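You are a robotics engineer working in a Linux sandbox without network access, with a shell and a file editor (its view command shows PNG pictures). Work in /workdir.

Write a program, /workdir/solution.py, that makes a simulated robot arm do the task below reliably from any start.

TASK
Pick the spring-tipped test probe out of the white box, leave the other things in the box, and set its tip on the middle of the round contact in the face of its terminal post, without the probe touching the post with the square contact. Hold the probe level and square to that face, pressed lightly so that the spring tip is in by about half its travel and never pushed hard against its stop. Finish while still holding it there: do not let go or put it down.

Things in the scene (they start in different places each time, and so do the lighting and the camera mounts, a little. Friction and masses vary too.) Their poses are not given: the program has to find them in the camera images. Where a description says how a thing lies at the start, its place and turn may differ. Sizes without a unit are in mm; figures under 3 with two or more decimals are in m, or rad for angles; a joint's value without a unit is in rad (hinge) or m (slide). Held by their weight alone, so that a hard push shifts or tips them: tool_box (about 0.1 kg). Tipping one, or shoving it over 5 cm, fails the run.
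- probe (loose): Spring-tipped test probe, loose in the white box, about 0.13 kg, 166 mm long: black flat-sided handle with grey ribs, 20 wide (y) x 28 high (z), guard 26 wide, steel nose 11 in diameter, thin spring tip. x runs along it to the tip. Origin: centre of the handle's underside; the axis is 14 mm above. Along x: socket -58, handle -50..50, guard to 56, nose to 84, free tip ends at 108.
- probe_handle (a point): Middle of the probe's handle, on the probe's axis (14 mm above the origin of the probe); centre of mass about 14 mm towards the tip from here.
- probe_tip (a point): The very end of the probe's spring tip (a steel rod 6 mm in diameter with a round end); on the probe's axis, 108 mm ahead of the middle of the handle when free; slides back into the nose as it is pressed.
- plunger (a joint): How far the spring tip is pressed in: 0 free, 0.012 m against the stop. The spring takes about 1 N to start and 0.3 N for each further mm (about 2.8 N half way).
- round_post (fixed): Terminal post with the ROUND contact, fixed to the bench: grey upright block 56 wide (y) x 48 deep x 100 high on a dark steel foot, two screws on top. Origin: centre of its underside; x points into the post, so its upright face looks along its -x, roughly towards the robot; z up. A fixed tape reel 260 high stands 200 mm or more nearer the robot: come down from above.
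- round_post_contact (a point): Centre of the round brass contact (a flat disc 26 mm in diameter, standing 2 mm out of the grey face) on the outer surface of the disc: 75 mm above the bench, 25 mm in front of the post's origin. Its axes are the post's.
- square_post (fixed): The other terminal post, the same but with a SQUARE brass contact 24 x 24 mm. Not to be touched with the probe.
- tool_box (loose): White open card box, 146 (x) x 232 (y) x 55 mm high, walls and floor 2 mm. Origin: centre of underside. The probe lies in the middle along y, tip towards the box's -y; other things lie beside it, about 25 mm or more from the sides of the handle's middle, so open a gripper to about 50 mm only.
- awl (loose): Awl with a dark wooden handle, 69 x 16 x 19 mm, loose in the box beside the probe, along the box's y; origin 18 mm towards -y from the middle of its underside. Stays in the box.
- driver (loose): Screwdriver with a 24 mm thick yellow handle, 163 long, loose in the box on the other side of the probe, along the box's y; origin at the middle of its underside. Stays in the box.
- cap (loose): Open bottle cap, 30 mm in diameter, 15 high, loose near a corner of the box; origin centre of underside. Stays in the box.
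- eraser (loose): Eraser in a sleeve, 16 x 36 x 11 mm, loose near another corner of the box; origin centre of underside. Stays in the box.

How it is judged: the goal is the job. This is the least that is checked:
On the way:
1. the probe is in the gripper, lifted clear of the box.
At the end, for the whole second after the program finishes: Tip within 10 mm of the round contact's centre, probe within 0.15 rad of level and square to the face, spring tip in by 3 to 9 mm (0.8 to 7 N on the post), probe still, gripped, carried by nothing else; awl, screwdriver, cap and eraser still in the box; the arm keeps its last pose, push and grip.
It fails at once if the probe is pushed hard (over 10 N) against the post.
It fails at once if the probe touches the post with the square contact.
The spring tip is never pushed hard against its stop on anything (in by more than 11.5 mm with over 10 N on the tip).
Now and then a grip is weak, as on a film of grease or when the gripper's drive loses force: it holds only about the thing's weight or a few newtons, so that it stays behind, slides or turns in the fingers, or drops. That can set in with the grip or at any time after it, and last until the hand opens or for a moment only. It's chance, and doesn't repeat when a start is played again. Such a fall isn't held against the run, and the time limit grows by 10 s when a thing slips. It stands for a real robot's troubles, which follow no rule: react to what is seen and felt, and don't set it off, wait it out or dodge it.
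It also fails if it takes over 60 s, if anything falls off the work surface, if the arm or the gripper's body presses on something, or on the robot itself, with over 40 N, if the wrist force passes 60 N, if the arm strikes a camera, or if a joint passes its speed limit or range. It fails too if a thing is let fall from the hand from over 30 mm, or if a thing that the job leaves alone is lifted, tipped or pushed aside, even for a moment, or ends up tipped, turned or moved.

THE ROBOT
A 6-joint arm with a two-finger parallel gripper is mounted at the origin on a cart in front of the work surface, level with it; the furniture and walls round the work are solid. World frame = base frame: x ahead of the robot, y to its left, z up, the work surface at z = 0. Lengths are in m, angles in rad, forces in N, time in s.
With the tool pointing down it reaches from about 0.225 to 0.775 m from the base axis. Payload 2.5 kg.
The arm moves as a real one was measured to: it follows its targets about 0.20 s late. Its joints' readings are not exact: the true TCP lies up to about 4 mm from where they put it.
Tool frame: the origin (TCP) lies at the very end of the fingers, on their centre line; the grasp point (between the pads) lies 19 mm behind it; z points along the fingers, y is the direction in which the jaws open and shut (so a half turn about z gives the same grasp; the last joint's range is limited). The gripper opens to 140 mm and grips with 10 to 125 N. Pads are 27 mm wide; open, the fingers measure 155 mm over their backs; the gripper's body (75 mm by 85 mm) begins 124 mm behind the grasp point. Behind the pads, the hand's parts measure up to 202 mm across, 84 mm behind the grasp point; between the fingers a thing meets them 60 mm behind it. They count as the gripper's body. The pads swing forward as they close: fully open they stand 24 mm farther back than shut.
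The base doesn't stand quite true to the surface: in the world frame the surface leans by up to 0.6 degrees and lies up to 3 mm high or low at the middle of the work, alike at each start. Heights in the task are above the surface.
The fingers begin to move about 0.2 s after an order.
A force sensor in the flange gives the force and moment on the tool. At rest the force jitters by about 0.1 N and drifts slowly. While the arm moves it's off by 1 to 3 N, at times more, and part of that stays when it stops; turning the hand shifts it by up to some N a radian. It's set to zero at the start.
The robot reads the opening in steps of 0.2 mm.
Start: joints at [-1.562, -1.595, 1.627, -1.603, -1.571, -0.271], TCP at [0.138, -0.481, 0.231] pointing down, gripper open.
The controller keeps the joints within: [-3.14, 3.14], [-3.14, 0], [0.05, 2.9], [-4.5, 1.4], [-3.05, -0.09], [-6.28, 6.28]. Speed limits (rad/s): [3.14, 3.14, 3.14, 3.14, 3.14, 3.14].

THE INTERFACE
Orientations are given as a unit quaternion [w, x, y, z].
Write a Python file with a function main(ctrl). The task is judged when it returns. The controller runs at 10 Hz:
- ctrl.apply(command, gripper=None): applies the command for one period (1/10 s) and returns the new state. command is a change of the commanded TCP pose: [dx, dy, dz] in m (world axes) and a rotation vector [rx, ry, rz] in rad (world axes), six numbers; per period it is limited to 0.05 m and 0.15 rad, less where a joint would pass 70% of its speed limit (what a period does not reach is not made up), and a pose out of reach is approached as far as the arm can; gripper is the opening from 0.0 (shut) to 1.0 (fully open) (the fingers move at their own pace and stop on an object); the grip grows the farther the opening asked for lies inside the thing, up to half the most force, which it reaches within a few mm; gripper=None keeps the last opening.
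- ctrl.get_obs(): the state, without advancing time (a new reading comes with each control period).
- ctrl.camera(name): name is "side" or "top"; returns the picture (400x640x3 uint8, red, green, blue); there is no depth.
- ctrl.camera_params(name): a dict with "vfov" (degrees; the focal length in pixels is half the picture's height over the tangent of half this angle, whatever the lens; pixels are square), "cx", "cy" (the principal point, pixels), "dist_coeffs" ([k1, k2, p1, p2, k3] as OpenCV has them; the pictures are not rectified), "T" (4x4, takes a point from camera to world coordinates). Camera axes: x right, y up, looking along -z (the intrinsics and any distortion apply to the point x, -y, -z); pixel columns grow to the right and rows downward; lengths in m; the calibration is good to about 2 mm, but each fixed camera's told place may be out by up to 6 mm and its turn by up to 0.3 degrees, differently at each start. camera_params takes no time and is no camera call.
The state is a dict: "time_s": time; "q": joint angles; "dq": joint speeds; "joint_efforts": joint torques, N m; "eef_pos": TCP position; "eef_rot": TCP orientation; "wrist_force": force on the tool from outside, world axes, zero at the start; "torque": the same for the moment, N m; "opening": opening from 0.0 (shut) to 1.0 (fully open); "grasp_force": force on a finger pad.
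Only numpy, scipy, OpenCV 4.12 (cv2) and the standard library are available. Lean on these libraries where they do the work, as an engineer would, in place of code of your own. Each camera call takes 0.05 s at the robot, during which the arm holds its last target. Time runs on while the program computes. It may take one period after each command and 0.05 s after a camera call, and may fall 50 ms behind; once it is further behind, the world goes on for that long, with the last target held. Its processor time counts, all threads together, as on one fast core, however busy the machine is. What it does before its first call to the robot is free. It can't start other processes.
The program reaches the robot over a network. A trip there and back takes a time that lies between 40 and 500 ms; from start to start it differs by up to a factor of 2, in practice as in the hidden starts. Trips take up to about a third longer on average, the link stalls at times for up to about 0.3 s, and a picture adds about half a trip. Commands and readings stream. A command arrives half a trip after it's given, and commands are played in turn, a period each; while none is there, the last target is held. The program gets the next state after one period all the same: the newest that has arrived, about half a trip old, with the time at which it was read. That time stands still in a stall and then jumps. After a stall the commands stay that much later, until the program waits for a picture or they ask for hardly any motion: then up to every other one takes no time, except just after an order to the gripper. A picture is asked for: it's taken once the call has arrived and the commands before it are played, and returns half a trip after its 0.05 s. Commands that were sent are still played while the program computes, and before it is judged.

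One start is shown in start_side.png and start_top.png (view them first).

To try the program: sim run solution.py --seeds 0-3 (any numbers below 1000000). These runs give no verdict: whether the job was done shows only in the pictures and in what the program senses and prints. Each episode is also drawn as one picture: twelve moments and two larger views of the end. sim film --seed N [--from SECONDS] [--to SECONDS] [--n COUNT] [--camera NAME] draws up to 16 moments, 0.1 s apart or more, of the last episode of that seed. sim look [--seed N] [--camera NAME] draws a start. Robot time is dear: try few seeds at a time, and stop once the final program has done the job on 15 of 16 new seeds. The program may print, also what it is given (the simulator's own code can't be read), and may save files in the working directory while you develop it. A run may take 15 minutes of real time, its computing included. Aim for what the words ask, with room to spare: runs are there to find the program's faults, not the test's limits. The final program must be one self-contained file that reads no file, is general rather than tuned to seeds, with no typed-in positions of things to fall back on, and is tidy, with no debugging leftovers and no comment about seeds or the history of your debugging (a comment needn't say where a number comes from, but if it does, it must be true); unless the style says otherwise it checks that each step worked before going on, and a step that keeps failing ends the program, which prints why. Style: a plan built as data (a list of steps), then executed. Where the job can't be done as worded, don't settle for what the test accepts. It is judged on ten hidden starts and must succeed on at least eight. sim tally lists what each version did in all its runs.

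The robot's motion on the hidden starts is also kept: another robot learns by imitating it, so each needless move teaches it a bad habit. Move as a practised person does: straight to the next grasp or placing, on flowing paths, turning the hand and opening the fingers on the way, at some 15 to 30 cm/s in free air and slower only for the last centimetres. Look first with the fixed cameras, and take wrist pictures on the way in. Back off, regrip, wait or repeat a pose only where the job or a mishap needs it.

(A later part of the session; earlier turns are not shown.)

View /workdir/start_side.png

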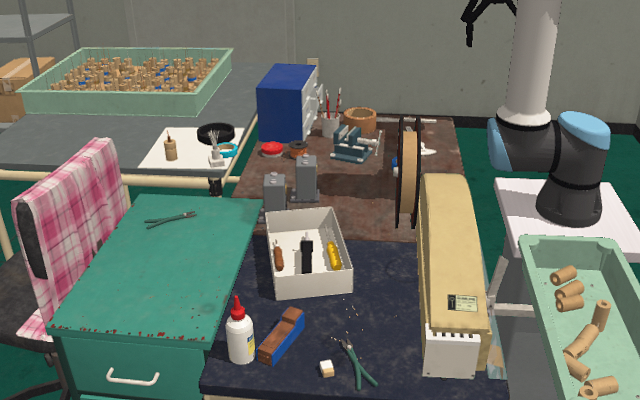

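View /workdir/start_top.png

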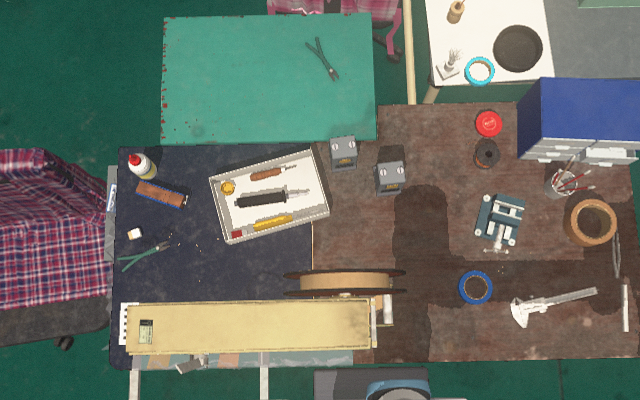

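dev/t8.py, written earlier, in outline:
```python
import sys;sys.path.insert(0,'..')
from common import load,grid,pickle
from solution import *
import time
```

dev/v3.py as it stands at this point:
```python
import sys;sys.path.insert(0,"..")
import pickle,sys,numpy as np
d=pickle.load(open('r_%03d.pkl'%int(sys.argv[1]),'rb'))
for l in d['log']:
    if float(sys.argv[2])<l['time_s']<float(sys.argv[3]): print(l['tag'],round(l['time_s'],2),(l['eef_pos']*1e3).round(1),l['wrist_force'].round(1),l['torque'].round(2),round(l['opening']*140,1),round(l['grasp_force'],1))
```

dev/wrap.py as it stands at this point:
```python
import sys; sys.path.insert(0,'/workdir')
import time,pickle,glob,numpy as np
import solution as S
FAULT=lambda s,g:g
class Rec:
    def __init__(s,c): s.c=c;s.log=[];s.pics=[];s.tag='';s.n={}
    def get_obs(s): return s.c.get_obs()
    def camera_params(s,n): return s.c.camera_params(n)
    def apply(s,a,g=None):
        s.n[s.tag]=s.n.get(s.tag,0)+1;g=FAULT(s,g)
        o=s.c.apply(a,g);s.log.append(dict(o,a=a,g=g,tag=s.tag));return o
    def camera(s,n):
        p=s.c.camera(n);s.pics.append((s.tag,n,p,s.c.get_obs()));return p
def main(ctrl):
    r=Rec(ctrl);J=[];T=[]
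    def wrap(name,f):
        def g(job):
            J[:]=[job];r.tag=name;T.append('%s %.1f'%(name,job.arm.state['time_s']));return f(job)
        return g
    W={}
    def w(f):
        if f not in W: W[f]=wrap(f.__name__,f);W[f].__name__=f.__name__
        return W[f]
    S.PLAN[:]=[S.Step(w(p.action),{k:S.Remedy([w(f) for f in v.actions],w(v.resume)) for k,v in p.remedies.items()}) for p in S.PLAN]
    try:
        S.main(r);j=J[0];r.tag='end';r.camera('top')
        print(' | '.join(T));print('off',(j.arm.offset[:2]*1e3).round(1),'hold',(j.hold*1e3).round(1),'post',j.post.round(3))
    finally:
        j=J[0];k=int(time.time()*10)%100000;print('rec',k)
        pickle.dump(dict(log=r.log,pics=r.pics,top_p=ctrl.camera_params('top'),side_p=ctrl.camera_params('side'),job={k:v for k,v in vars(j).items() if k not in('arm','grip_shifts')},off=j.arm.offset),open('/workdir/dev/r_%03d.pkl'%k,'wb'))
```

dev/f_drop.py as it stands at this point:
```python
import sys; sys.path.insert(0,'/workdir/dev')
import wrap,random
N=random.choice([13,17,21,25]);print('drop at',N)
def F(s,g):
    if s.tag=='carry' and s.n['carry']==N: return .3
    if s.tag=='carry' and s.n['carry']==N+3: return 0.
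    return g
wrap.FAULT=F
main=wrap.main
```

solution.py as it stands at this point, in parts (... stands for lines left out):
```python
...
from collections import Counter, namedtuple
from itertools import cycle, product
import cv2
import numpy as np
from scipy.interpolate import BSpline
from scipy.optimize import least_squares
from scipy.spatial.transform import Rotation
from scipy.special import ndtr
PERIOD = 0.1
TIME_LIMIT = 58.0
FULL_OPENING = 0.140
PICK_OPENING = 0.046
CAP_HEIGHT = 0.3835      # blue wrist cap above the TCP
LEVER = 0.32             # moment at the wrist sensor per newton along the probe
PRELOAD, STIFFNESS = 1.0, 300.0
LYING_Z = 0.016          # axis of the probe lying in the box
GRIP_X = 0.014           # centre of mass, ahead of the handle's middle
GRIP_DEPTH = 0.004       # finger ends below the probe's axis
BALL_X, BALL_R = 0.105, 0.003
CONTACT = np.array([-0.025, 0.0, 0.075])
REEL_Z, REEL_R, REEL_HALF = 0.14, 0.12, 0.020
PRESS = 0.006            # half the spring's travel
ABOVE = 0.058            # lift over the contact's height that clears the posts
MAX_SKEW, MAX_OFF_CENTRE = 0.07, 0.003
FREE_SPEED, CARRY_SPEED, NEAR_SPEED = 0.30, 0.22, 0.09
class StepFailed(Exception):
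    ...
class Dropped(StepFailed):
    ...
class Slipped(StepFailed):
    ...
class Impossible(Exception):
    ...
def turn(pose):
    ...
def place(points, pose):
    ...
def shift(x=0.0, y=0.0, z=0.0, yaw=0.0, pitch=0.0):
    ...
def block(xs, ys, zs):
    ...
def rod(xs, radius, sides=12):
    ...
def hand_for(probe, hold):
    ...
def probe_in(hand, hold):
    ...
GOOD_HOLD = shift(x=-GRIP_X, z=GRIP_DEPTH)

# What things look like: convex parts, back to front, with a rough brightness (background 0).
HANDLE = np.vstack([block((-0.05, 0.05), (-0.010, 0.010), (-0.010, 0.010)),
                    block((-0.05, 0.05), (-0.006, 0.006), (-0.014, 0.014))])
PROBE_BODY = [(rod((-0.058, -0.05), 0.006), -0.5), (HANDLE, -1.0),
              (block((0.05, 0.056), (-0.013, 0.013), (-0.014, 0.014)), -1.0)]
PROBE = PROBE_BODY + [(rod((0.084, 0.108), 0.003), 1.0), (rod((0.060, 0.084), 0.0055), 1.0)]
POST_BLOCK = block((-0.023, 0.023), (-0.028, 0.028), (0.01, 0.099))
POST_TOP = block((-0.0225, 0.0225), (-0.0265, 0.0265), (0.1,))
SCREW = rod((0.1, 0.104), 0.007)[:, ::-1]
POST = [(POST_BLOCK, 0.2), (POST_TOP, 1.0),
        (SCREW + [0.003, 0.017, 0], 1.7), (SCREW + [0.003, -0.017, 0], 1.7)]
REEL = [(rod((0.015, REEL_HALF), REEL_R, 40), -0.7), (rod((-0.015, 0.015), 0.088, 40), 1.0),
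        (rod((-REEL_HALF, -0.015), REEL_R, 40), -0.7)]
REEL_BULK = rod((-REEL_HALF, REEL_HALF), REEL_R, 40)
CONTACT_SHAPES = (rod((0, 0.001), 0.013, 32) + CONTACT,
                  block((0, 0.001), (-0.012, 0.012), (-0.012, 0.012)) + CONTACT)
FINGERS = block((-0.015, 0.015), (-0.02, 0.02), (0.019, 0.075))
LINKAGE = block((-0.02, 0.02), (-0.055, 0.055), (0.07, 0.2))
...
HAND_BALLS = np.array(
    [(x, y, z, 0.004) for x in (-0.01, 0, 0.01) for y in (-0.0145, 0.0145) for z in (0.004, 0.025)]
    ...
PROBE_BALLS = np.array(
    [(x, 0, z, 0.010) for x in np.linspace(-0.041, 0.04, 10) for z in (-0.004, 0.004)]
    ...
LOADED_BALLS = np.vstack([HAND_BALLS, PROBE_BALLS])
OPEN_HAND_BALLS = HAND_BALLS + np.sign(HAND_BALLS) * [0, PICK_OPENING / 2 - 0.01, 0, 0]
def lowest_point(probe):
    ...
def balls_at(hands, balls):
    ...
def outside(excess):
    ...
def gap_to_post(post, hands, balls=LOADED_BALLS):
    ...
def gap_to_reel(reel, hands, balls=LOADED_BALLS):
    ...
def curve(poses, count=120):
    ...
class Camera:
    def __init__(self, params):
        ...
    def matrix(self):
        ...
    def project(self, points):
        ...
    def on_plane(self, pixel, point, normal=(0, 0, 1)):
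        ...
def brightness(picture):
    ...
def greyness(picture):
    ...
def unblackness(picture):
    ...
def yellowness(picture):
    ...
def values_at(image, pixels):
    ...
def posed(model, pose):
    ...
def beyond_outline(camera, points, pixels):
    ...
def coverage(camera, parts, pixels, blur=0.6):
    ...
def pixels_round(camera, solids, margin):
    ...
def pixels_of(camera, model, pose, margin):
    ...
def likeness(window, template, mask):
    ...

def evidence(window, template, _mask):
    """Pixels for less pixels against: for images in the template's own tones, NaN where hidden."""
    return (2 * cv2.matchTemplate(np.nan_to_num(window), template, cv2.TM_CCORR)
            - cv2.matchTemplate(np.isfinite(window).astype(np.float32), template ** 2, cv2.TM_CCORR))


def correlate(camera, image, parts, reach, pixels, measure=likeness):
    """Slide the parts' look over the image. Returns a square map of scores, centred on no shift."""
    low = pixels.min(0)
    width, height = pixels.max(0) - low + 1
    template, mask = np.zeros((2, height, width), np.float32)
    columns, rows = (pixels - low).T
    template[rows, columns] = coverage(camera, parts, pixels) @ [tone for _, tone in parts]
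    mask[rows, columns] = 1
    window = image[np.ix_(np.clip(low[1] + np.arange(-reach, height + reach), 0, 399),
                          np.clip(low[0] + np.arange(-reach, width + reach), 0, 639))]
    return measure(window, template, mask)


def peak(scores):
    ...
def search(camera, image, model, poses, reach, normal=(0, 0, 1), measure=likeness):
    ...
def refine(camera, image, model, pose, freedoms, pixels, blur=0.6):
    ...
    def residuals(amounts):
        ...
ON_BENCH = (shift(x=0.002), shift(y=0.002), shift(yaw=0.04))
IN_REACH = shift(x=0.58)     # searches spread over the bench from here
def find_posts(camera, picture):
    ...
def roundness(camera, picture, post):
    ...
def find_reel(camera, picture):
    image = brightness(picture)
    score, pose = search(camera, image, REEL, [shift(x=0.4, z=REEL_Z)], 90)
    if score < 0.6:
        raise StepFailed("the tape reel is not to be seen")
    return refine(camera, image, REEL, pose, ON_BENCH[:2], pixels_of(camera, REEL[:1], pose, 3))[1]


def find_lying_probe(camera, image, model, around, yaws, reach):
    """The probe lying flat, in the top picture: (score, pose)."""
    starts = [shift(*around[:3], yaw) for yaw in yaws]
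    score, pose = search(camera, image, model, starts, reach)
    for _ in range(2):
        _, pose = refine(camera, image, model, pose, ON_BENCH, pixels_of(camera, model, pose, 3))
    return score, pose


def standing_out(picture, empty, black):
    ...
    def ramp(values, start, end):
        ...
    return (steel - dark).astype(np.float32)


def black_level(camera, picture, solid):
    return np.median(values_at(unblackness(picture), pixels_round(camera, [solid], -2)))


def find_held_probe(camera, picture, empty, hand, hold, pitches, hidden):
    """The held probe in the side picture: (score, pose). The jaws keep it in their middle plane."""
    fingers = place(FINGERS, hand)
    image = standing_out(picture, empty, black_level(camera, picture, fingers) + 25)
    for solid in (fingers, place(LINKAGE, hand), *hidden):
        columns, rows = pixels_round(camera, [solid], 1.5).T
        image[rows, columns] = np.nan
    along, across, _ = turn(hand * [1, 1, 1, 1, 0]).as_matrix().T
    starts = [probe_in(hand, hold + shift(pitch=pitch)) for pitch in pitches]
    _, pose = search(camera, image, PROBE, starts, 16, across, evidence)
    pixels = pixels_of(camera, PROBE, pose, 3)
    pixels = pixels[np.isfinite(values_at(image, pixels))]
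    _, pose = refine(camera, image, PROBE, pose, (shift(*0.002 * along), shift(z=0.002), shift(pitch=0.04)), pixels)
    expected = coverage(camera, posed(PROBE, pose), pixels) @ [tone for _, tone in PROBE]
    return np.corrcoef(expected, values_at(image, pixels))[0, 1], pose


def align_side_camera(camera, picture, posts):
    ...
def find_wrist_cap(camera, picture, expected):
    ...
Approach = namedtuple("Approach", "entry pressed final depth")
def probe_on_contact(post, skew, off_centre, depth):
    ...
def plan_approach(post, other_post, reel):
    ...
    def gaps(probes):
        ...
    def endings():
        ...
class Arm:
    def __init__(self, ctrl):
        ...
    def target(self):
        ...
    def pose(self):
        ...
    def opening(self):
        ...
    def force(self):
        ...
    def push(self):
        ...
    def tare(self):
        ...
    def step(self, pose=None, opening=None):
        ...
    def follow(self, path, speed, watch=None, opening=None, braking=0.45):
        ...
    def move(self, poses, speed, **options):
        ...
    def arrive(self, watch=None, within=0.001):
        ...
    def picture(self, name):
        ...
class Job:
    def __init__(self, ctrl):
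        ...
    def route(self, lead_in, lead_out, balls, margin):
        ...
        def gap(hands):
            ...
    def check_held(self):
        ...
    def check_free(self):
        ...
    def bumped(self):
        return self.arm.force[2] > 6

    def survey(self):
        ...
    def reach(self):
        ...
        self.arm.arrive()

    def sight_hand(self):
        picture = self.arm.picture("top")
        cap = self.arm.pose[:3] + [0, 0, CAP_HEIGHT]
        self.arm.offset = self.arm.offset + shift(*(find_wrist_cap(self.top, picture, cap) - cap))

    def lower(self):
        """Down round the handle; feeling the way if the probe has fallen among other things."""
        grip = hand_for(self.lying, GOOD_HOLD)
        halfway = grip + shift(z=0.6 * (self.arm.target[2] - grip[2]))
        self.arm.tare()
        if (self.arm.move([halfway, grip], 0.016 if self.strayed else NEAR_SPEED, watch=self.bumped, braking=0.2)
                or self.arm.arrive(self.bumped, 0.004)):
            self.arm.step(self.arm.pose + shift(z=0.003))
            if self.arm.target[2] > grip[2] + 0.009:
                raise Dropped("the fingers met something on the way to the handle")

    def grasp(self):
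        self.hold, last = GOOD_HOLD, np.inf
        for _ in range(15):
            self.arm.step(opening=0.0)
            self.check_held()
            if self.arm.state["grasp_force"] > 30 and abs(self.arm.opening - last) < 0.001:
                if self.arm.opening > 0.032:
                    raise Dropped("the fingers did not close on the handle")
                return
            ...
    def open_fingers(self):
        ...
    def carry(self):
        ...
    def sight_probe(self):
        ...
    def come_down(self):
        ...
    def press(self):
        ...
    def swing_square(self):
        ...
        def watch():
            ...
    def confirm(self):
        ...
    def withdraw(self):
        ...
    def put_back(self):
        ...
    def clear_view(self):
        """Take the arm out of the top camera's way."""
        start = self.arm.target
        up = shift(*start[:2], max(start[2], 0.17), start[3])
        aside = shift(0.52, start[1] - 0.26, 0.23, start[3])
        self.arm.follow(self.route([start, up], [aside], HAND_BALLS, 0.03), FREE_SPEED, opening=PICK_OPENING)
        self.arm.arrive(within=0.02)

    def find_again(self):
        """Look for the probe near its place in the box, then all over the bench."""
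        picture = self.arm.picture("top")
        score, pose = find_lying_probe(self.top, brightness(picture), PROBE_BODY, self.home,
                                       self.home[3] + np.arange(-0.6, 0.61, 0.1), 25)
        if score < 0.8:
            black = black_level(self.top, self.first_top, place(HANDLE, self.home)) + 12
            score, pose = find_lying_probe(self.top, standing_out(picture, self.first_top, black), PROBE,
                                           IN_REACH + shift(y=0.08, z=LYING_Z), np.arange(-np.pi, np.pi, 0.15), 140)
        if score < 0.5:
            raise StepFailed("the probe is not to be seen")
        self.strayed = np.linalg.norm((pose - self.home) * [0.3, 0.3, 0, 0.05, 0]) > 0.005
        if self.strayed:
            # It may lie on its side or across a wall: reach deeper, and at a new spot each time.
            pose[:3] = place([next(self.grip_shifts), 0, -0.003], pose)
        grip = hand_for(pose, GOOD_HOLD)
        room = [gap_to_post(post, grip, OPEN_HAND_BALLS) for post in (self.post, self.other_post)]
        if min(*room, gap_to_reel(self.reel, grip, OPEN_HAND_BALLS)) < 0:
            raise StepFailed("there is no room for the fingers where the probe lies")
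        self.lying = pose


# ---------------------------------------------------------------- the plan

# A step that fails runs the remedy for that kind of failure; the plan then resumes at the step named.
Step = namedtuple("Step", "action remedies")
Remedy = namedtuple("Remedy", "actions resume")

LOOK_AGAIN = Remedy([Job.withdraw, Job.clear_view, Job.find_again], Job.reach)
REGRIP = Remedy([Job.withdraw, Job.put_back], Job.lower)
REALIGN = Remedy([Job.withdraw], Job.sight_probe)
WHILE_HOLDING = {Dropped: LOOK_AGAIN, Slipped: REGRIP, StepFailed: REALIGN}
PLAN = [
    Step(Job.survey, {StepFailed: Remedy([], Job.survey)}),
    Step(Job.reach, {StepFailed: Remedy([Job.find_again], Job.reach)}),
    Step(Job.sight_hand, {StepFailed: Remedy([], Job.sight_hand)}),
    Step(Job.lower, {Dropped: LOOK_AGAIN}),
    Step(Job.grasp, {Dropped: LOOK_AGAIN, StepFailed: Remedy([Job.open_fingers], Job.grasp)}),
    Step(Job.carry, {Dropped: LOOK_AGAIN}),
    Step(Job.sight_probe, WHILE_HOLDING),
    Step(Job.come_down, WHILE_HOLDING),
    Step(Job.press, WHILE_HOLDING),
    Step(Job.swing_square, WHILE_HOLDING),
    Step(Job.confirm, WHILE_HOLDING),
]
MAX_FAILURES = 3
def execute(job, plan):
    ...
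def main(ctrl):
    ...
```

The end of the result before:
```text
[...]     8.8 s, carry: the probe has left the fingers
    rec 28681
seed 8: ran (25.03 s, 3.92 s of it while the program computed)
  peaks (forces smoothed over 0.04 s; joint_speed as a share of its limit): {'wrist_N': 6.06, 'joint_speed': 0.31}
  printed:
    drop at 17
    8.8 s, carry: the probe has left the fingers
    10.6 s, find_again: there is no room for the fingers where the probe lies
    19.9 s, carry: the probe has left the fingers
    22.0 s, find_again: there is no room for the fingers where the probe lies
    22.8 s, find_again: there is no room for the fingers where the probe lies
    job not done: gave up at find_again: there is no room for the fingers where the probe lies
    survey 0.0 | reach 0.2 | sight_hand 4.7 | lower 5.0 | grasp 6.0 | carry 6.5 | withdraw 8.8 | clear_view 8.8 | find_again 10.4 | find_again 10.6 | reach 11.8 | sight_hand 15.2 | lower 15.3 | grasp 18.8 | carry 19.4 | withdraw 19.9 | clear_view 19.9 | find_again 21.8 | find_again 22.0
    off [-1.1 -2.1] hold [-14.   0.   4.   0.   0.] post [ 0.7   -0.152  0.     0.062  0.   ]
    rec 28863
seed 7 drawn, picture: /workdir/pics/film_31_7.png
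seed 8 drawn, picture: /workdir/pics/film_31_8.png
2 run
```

```bash
cd /workdir/dev; cat > v5.py <<'E'
from t8 import *
import sys
L=[]
for n in sys.argv[1:]:
    d=pickle.load(open('r_%03d.pkl'%int(n),'rb'));j=d['job'];t=j['top']
    for tag,cam,p,o in d['pics']:
        if tag!='find_again':continue
        sc,q=find_lying_probe(t,brightness(p),PROBE_BODY,j['home'],j['home'][3]+np.arange(-.6,.61,.1),25)
        f=standing_out(p,j['first_top'],black_level(t,j['first_top'],place(HANDLE,j['home']))+12)
        sc2,q2=find_lying_probe(t,f,PROBE,IN_REACH+shift(y=.08,z=LYING_Z),np.arange(-np.pi,np.pi,.15),140)
        print(n,round(sc,2),q.round(3),round(sc2,2),q2.round(3))
        c=np.array([.57,.1,0]);L.append(show(t,p,posed(PROBE[1:3],q if sc>.8 else q2),c,110,75,2));L.append(show(t,np.dstack([f*120+128]*3).astype(np.uint8),[],c,110,75,2))
cv2.imwrite('a.png',grid(L,4))
E
python3 v5.py 28328 27894 28681 28863; python3 v3.py 27894 13 15;python3 v3.py 28681 16 18
```

View /workdir/dev/a.png

View /workdir/pics/film_29_5.png

```text
28328 0.27 [ 0.62   0.21   0.016 -1.769  0.   ] 0.84 [ 0.485 -0.053  0.016 -0.219  0.   ]
28328 0.27 [ 0.621  0.212  0.016 -1.792  0.   ] 0.85 [ 0.485 -0.054  0.016 -0.217  0.   ]
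Traceback (most recent call last):
  File "/workdir/dev/v5.py", line 5, in <module>
    d=pickle.load(open('r_%03d.pkl'%int(n),'rb'));j=d['job'];t=j['top']
                  ~~~~^^^^^^^^^^^^^^^^^^^^^^^^^^
FileNotFoundError: [Errno 2] No such file or directory: 'r_27894.pkl'
Traceback (most recent call last):
  File "/workdir/dev/v3.py", line 3, in <module>
    d=pickle.load(open('r_%03d.pkl'%int(sys.argv[1]),'rb'))
                  ~~~~^^^^^^^^^^^^^^^^^^^^^^^^^^^^^^^^^^^^
FileNotFoundError: [Errno 2] No such file or directory: 'r_27894.pkl'
Traceback (most recent call last):
  File "/workdir/dev/v3.py", line 3, in <module>
    d=pickle.load(open('r_%03d.pkl'%int(sys.argv[1]),'rb'))
                  ~~~~^^^^^^^^^^^^^^^^^^^^^^^^^^^^^^^^^^^^
FileNotFoundError: [Errno 2] No such file or directory: 'r_28681.pkl'
```

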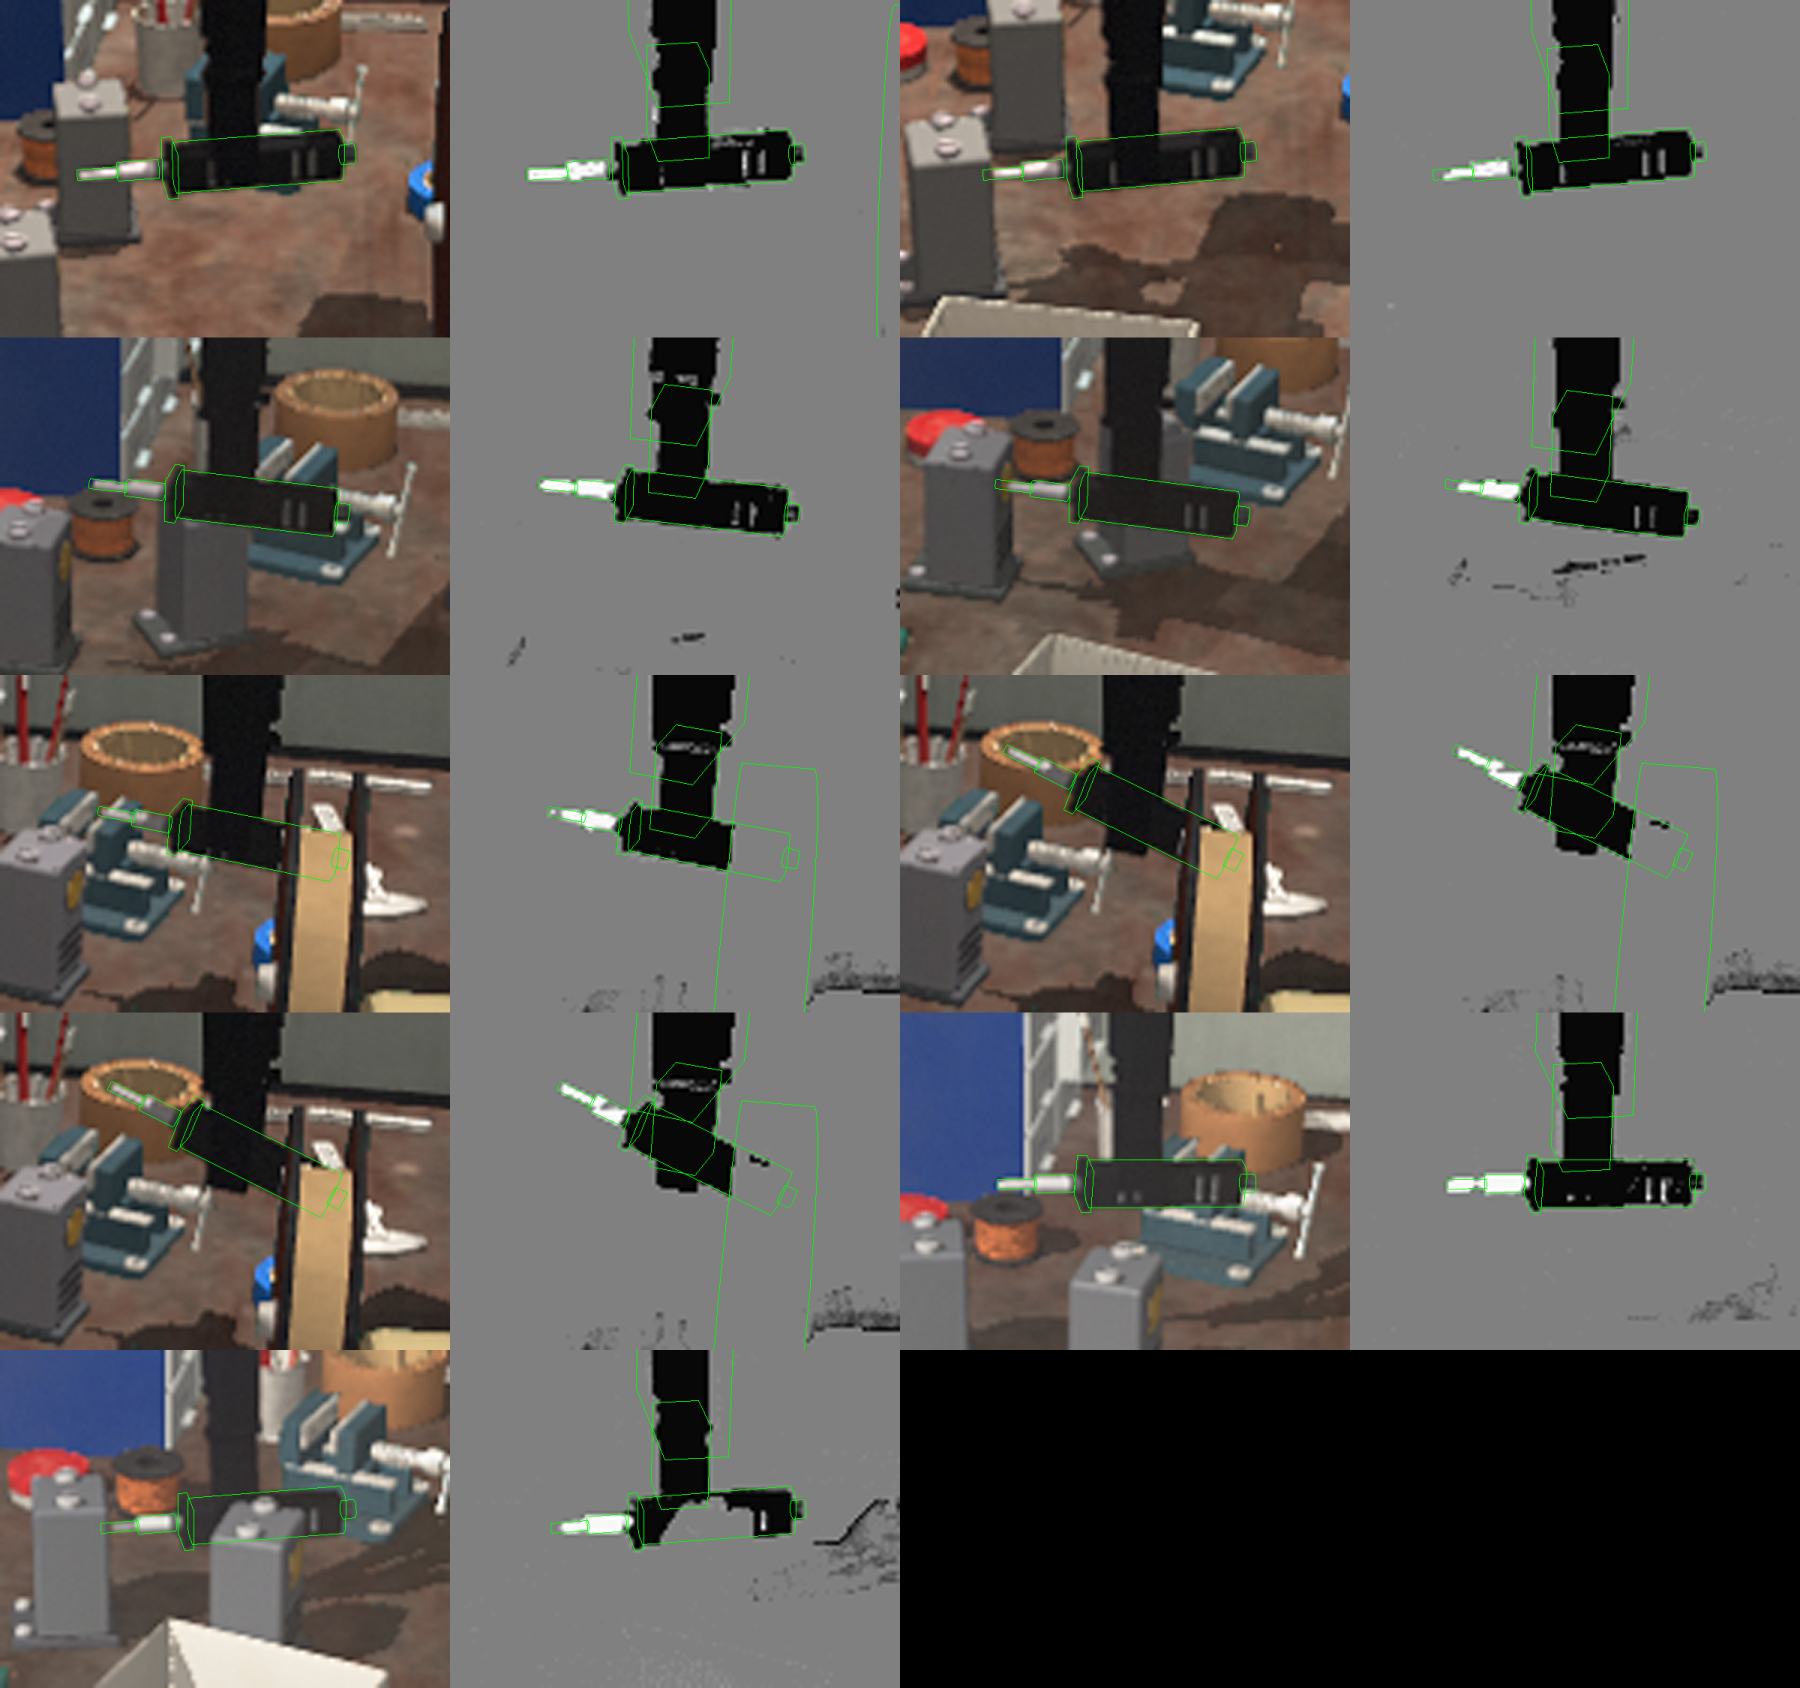

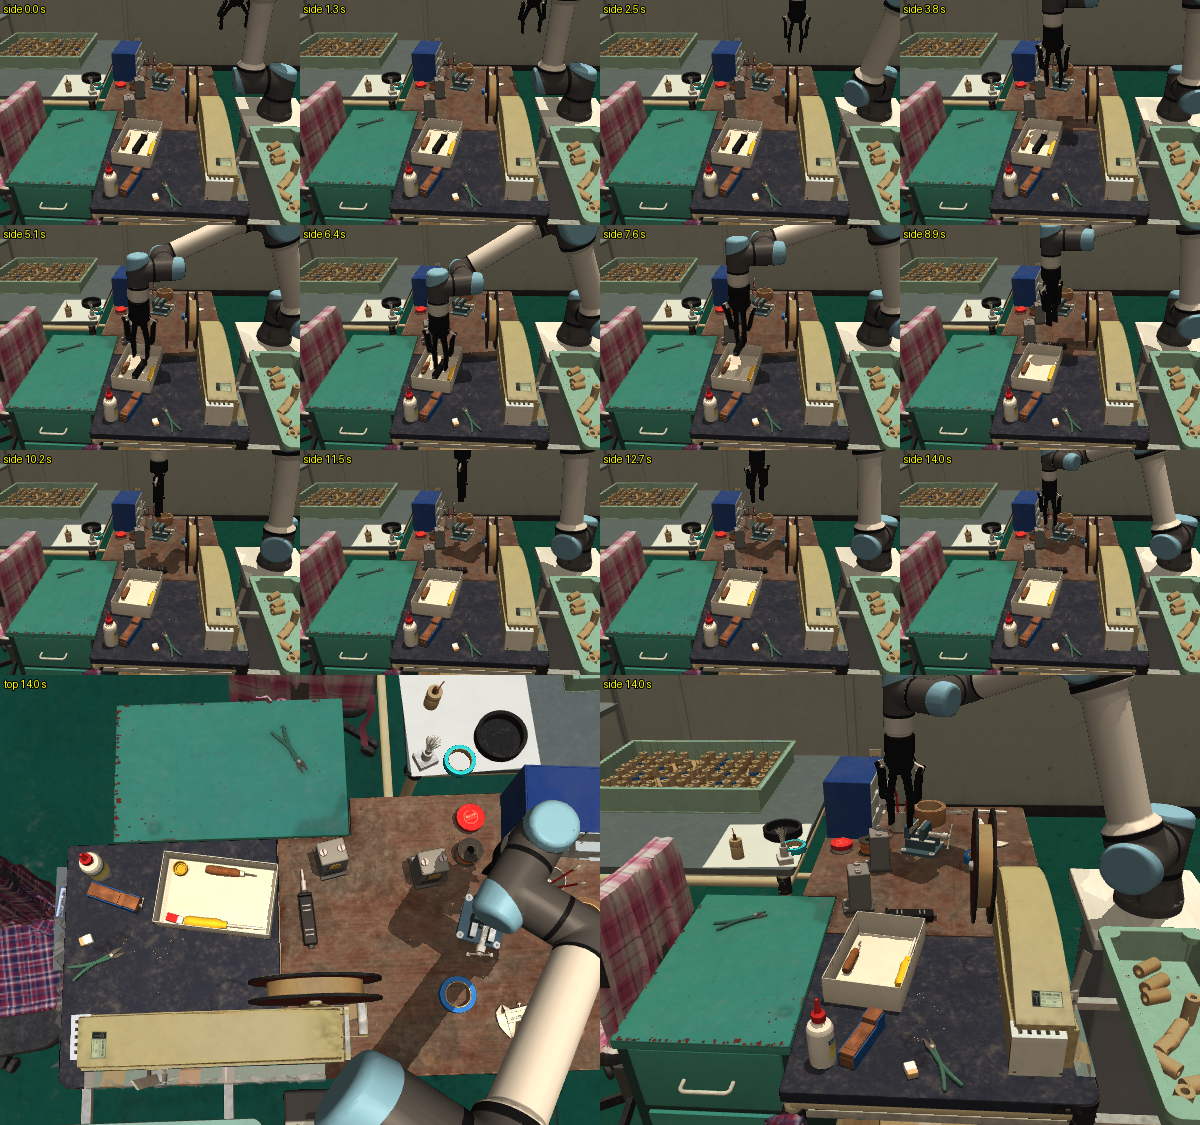

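```bash
cd /workdir/dev; python3 v5.py 28328 28863; python3 v3.py 28328 16.5 18.5
```

View /workdir/dev/a.png

View /workdir/pics/film_31_7.png

```text
28328 0.27 [ 0.62   0.21   0.016 -1.769  0.   ] 0.84 [ 0.485 -0.053  0.016 -0.219  0.   ]
28328 0.27 [ 0.621  0.212  0.016 -1.792  0.   ] 0.85 [ 0.485 -0.054  0.016 -0.217  0.   ]
28863 0.29 [ 0.657  0.219  0.016 -1.375  0.   ] 0.93 [ 0.594 -0.017  0.016 -0.312  0.   ]
28863 0.29 [ 0.656  0.217  0.016 -1.313  0.   ] 0.93 [ 0.594 -0.017  0.016 -0.311  0.   ]
28863 0.3 [ 0.655  0.215  0.016 -1.289  0.   ] 0.93 [ 0.593 -0.016  0.016 -0.29   0.   ]
28863 0.3 [ 0.656  0.215  0.016 -1.319  0.   ] 0.93 [ 0.593 -0.016  0.016 -0.29   0.   ]
lower 16.57 [506.  -58.9  19.9] [ 4.3 -1.8  0.2] [-0.02 -0.13  0.04] 46.0 0.0
lower 16.67 [505.9 -58.9  18.3] [ 4.4 -1.8  0.4] [-0.04 -0.13  0.03] 46.0 0.0
lower 16.77 [505.9 -58.9  16.7] [ 4.7 -1.7  0.2] [-0.03 -0.13  0.05] 46.0 0.0
lower 16.87 [506.  -58.9  15.1] [ 4.2 -1.8  0.3] [-0.03 -0.13  0.04] 46.0 0.0
lower 16.97 [506.  -58.9  13.5] [ 3.9 -1.8  0.4] [-0.04 -0.13  0.04] 46.0 0.0
lower 17.07 [506.  -58.9  11.9] [ 4.3 -1.5  0.3] [-0.03 -0.13  0.02] 46.0 0.0
grasp 17.17 [506.  -58.9  10.5] [ 4.  -1.7  0.4] [-0.04 -0.13  0.04] 46.0 0.0
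grasp 17.27 [505.9 -58.9   9.6] [ 4.  -2.1 -0. ] [-0.04 -0.13  0.04] 46.0 0.0
grasp 17.37 [505.9 -58.9   9.2] [ 4.2 -1.7  0.2] [-0.04 -0.14  0.03] 46.0 0.0
grasp 17.47 [506.  -58.9   9.1] [ 4.4 -1.7  0.4] [-0.04 -0.13  0.05] 34.0 0.0
grasp 17.57 [506.3 -58.9   9.4] [ 3.8 -0.7  4.3] [0.46 0.02 0.2 ] 16.7 62.8
grasp 17.66 [506.4 -58.9   9.4] [ 4.2 -0.4  6. ] [ 0.41 -0.02  0.19] 16.7 62.9
carry 17.77 [506.4 -58.9   9.4] [ 4.2 -0.5  5.6] [ 0.41 -0.13  0.21] 16.7 62.9
carry 17.87 [506.1 -58.8   9.1] [ 4.8 -0.5  0.3] [ 0.36 -0.34  0.14] 19.7 5.2
carry 17.97 [505.9 -58.7  10.6] [ 4.5 -0.6 -0.6] [ 0.35 -0.22  0.12] 19.9 4.4
carry 18.07 [505.8 -58.7  16.1] [ 4.6 -0.8 -1.1] [ 0.26 -0.21  0.13] 19.9 4.0
carry 18.17 [505.9 -58.8  26.8] [ 4.9 -1.3 -1.2] [ 0.16 -0.19  0.08] 19.7 2.2
carry 18.27 [506.2 -59.   42.7] [ 4.1 -2.2 -1.4] [-0.04 -0.14  0.03] 0.2 0.0
clear_view 18.37 [506.5 -59.2  62.2] [ 4.1 -2.2 -1.1] [-0.04 -0.14  0.04] 0.0 0.0
clear_view 18.47 [506.8 -59.2  83.2] [ 3.8 -1.5  0.3] [-0.03 -0.14  0.04] 0.0 0.0
```

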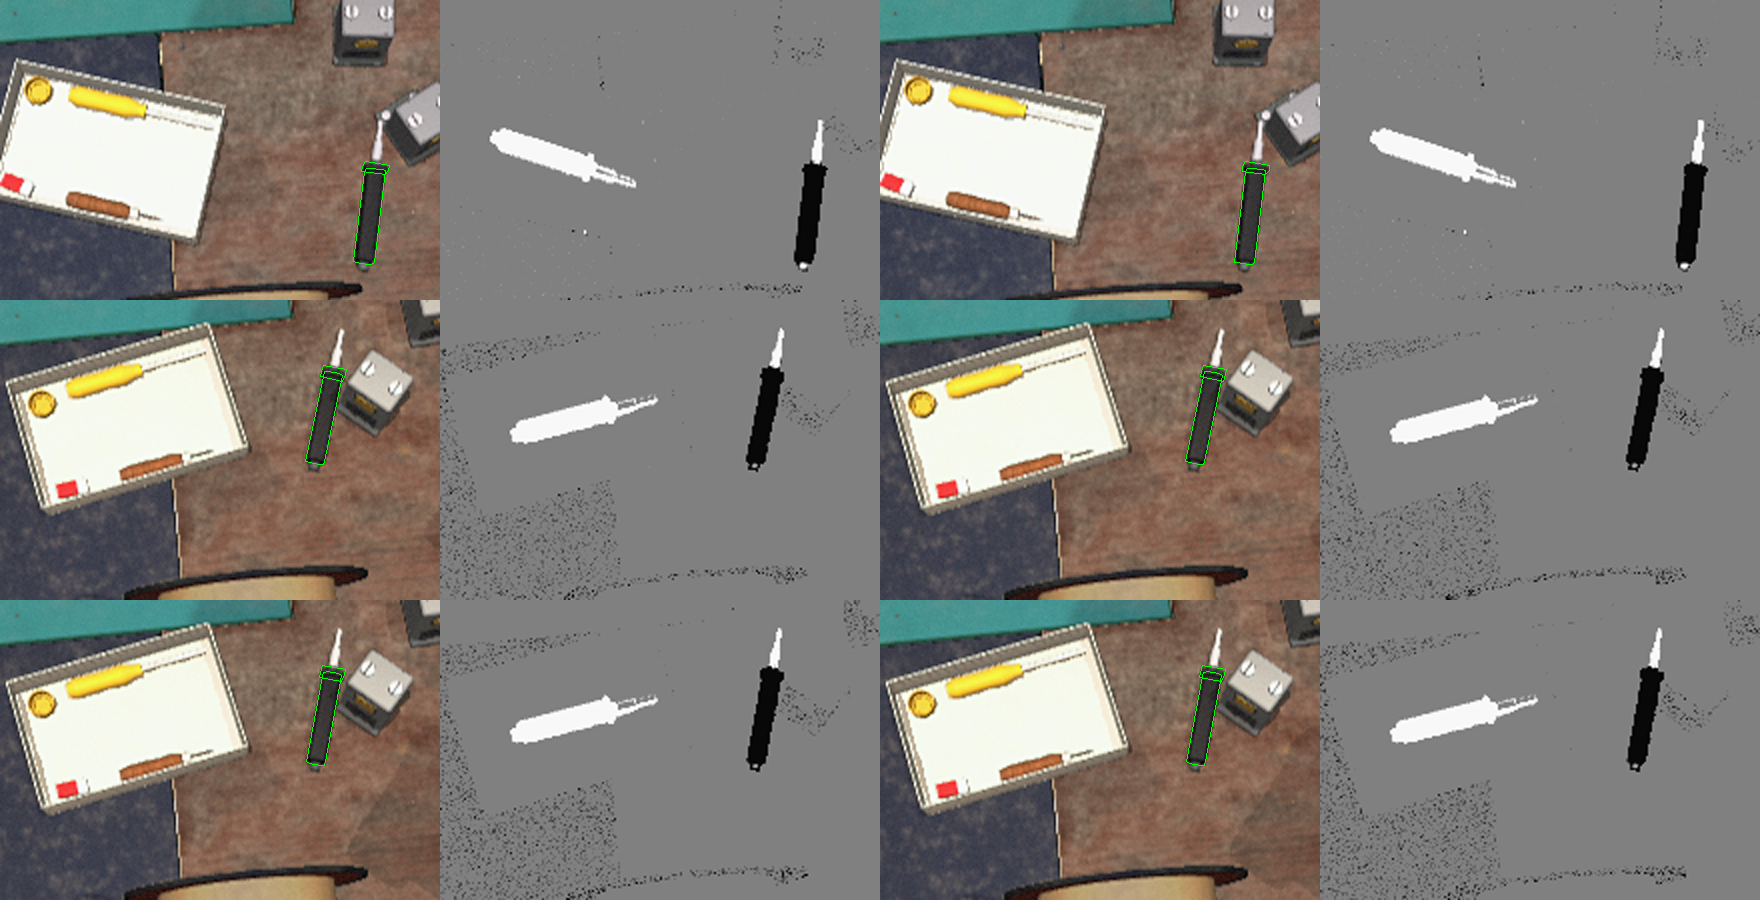

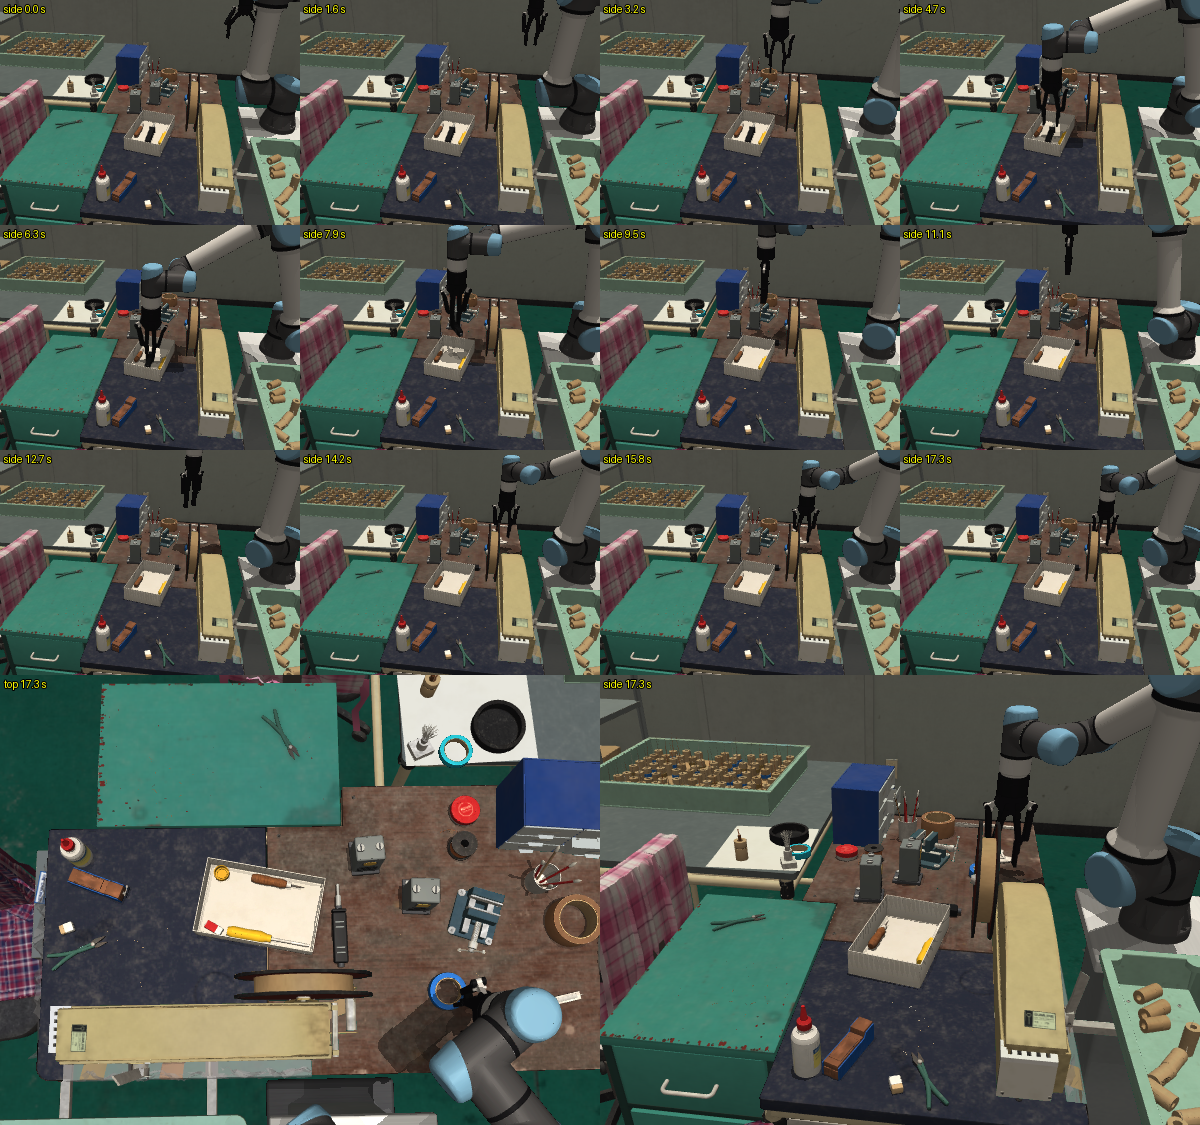

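```bash
cd /workdir; (cd dev; python3 v3.py 28863 18.7 20); python3 - <<'E'
s=open('solution.py').read()
def rep(a,b,n=1):
    global s
    assert s.count(a)>=1,a
    s=s.replace(a,b)
def between(a,b,new):
    global s
    i=s.index(a);j=s.index(b,i) if b else len(s);s=s[:i]+new+s[j:]
rep("def correlate(",'''def agreement(window, template, mask):
    """1 for a perfect match, surroundings included: for images in the template's own tones."""
    return 1 - cv2.matchTemplate(window, template, cv2.TM_SQDIFF, mask=mask) / (template ** 2).sum()


def correlate(''')
rep("around, yaws, reach):","around, yaws, reach, measure=likeness):");rep("search(camera, image, model, starts, reach)","search(camera, image, model, starts, reach, measure=measure)")
rep("POST_BLOCK =","PROBE_ON_ITS_SIDE = [(points[:, [0, 2, 1]], tone) for points, tone in PROBE]\nPOST_BLOCK =")
between("    def lower","    def grasp",'''    def lower(self):
        """Down round the handle."""
        grip = hand_for(self.lying, GOOD_HOLD)
        halfway = grip + shift(z=0.6 * (self.arm.target[2] - grip[2]))
        self.arm.tare()
        if (self.arm.move([halfway, grip], 0.014 if self.strayed else NEAR_SPEED, watch=self.bumped, braking=0.2)
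                or self.arm.arrive(self.bumped, 0.004)):
            self.arm.step(self.arm.pose + shift(z=0.003))
            raise Dropped("the fingers met something on the way to the handle")
        if self.strayed:
            # A fallen probe may lie on its side, lower than it stood: grip it just above the surface.
            self.arm.move([grip - shift(z=0.016)], 0.006, watch=self.bumped)
            self.arm.move([self.arm.pose + shift(z=0.004)], NEAR_SPEED)

''')
rep("return self.arm.force[2] > 6","return self.arm.force[2] > 4")
between("    def find_again","\n\n# ---------------------------------------------------------------- the plan",'''    def find_again(self):
        """Look for the probe near its place in the box, then all over the bench."""
        picture = self.arm.picture("top")
        score, pose = find_lying_probe(self.top, brightness(picture), PROBE_BODY, self.home,
                                       self.home[3] + np.arange(-0.6, 0.61, 0.1), 25)
        if score < 0.8:
            pose = find_fallen_probe(self.top, picture, self.first_top, self.home)
        self.strayed = np.linalg.norm(pose[:2] - self.home[:2]) > 0.02 or score < 0.9
        # Among walls and posts, each try is made at another spot of the handle.
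        for _ in range(3):
            self.lying = np.r_[place([next(self.grip_shifts) if self.strayed else 0, 0, 0], pose), pose[3:]]
            grip = hand_for(self.lying, GOOD_HOLD)
            room = [gap_to_post(post, grip, OPEN_HAND_BALLS) for post in (self.post, self.other_post)]
            if min(*room, gap_to_reel(self.reel, grip, OPEN_HAND_BALLS)) > 0.001:
                return
        raise Impossible("there is no room for the fingers where the probe has fallen")
''')
rep("def find_held_probe",'''def find_fallen_probe(camera, picture, first_picture, home):
    """The probe anywhere on the bench, upright or on its side."""
    black = black_level(camera, first_picture, place(HANDLE, home)) + 30
    image = cv2.medianBlur(standing_out(picture, first_picture, black), 3)
    _, pose = find_lying_probe(camera, image, PROBE, IN_REACH + shift(y=0.08, z=LYING_Z),
                               np.arange(-np.pi, np.pi, 0.15), 130, agreement)
    score, pose = max((find_lying_probe(camera, image, model, pose, [pose[3]], 4, agreement)
                       for model in (PROBE, PROBE_ON_ITS_SIDE)), key=lambda match: match[0])
    if score < 0.5:
        raise StepFailed("the probe is not to be seen")
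    return pose


def find_held_probe''')
open('solution.py','w').write(s)
s=open('dev/wrap.py').read()
rep("s.c.get_obs()));return p","s.c.get_obs()))\n        if s.tag=='find_again': s.dump()\n        return p")
i=s.index("    try:")
s=s[:i]+'''    k=int(time.time()*1000)%1000000;print('rec',k)
    def dump():
        j=J[0];pickle.dump(dict(log=r.log,pics=r.pics,job={k:v for k,v in vars(j).items() if k not in('arm','grip_shifts')},off=j.arm.offset),open('/workdir/dev/r_%03d.pkl'%k,'wb'))
    r.dump=dump
    S.main(r);j=J[0];r.tag='end';r.camera('top');dump()
    g=[l['grasp_force'] for l in r.log if l['tag'] in('carry','sight_probe','come_down','press','swing_square','confirm')]
    print(' | '.join(T) if len(T)>11 else '','min grip %.0f'%min(g+[99]),'hold',(j.hold*1e3).round(1),'post',j.post[[0,1,3]].round(3))
'''
open('dev/wrap.py','w').write(s)
s=open('dev/v5.py').read()
rep("+12)","+30);f=cv2.medianBlur(f,3)");rep(",140)",",130,agreement);print([round(find_lying_probe(t,f,m,q2,[q2[3]],4,agreement)[0],2) for m in(PROBE,PROBE_ON_ITS_SIDE)])");rep("c,110,75,2","c-[.03,.06,0],140,90,2");rep("grid(L,4)","grid(L,2)")
open('dev/v5.py','w').write(s)
E
sed -i 's/random.choice(\[13,17,21,25\])/17/' dev/f_drop.py; sim run dev/f_drop.py --seeds 5; sim run dev/f_drop.py --seeds 7
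```

```text
lower 18.75 [579.5  -9.7  11.6] [ 6.4 -0.4  0.2] [ 0.02 -0.01 -0.09] 46.0 0.0
grasp 18.85 [579.5  -9.7  10.2] [ 6.2 -0.3  0.2] [ 0.02 -0.01 -0.08] 46.0 0.0
grasp 18.95 [579.4  -9.7   9.5] [ 6.2 -0.4  0.2] [ 0.02  0.   -0.08] 46.0 0.0
grasp 19.05 [579.4  -9.7   9.2] [ 6.1 -0.5  0.3] [ 0.02 -0.   -0.08] 46.0 0.0
grasp 19.15 [579.5  -9.6   9.1] [ 6.4 -0.4  0. ] [ 0.03 -0.01 -0.09] 29.9 0.0
grasp 19.25 [579.8  -9.4   9.3] [7.3 1.9 4.4] [ 0.77 -0.27 -0.01] 16.7 63.2
grasp 19.35 [579.8  -9.4   9.3] [7.  1.7 4.1] [ 0.77 -0.24 -0.02] 16.7 63.2
carry 19.45 [579.9  -9.3   9.4] [8.3 2.5 0.2] [ 1.04 -0.57  0.03] 17.7 47.2
carry 19.55 [579.6  -9.3   9.2] [ 8.   2.1 -1.1] [ 0.94 -0.47  0.  ] 19.5 10.5
carry 19.65 [579.4  -9.2  11. ] [ 6.9  2.4 -0.9] [ 0.99 -0.33  0.01] 19.5 9.9
carry 19.75 [579.4  -9.2  17.4] [ 7.   1.8 -1.5] [ 0.81 -0.26 -0.01] 19.5 8.7
carry 19.85 [579.4  -9.5  29.1] [ 7.2  2.  -0.6] [ 0.37 -0.11 -0.09] 17.3 0.0
carry 19.95 [579.7  -9.7  45.8] [ 6.2 -0.1 -0.5] [ 0.   -0.   -0.09] 0.0 0.0
seed 5: ran (48.8 s, 3.13 s of it while the program computed)
  peaks (forces smoothed over 0.04 s; joint_speed as a share of its limit): {'wrist_N': 58.13, 'joint_speed': 0.49}
  printed:
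    drop at 17
    rec 967726
    9.1 s, carry: the probe has left the fingers
    21.2 s, grasp: the probe has left the fingers
    23.3 s, find_again: the probe is not to be seen
    34.7 s, grasp: the probe has left the fingers
    47.3 s, grasp: the probe has left the fingers
    job not done: gave up at grasp: the probe has left the fingers
    survey 0.0 | reach 0.5 | sight_hand 5.0 | lower 5.2 | grasp 6.2 | carry 6.7 | withdraw 9.1 | clear_view 9.1 | find_again 10.7 | reach 10.9 | sight_hand 13.9 | lower 14.0 | grasp 20.7 | withdraw 21.2 | clear_view 21.2 | find_again 23.1 | find_again 23.3 | reach 24.1 | sight_hand 27.3 | lower 27.4 | grasp 34.1 | withdraw 34.7 | clear_view 34.7 | find_again 36.7 | reach 37.0 | sight_hand 40.0 | lower 40.1 | grasp 46.8 min grip 0 hold [-14.   0.   4.   0.   0.] post [0.655 0.049 0.217]
seed 5 drawn, picture: /workdir/pics/film_32_5.png
1 run
seed 7: ran (50.07 s, 2.47 s of it while the program computed)
  peaks (forces smoothed over 0.04 s; joint_speed as a share of its limit): {'wrist_N': 57.63, 'joint_speed': 0.43}
  printed:
    drop at 17
    rec 37094
    8.7 s, carry: the probe has left the fingers
    21.8 s, grasp: the probe has left the fingers
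    35.1 s, grasp: the probe has left the fingers
    48.5 s, grasp: the probe has left the fingers
    job not done: gave up at grasp: the probe has left the fingers
    survey 0.0 | reach 0.3 | sight_hand 4.5 | lower 4.7 | grasp 5.7 | carry 6.2 | withdraw 8.7 | clear_view 8.7 | find_again 10.2 | reach 10.4 | sight_hand 14.3 | lower 14.6 | grasp 21.3 | withdraw 21.8 | clear_view 21.8 | find_again 23.8 | reach 23.9 | sight_hand 27.8 | lower 28.0 | grasp 34.6 | withdraw 35.1 | clear_view 35.1 | find_again 37.4 | reach 37.6 | sight_hand 41.0 | lower 41.2 | grasp 48.0 min grip 0 hold [-14.   0.   4.   0.   0.] post [ 0.648 -0.036  0.076]
seed 7 drawn, picture: /workdir/pics/film_33_7.png
1 run
```

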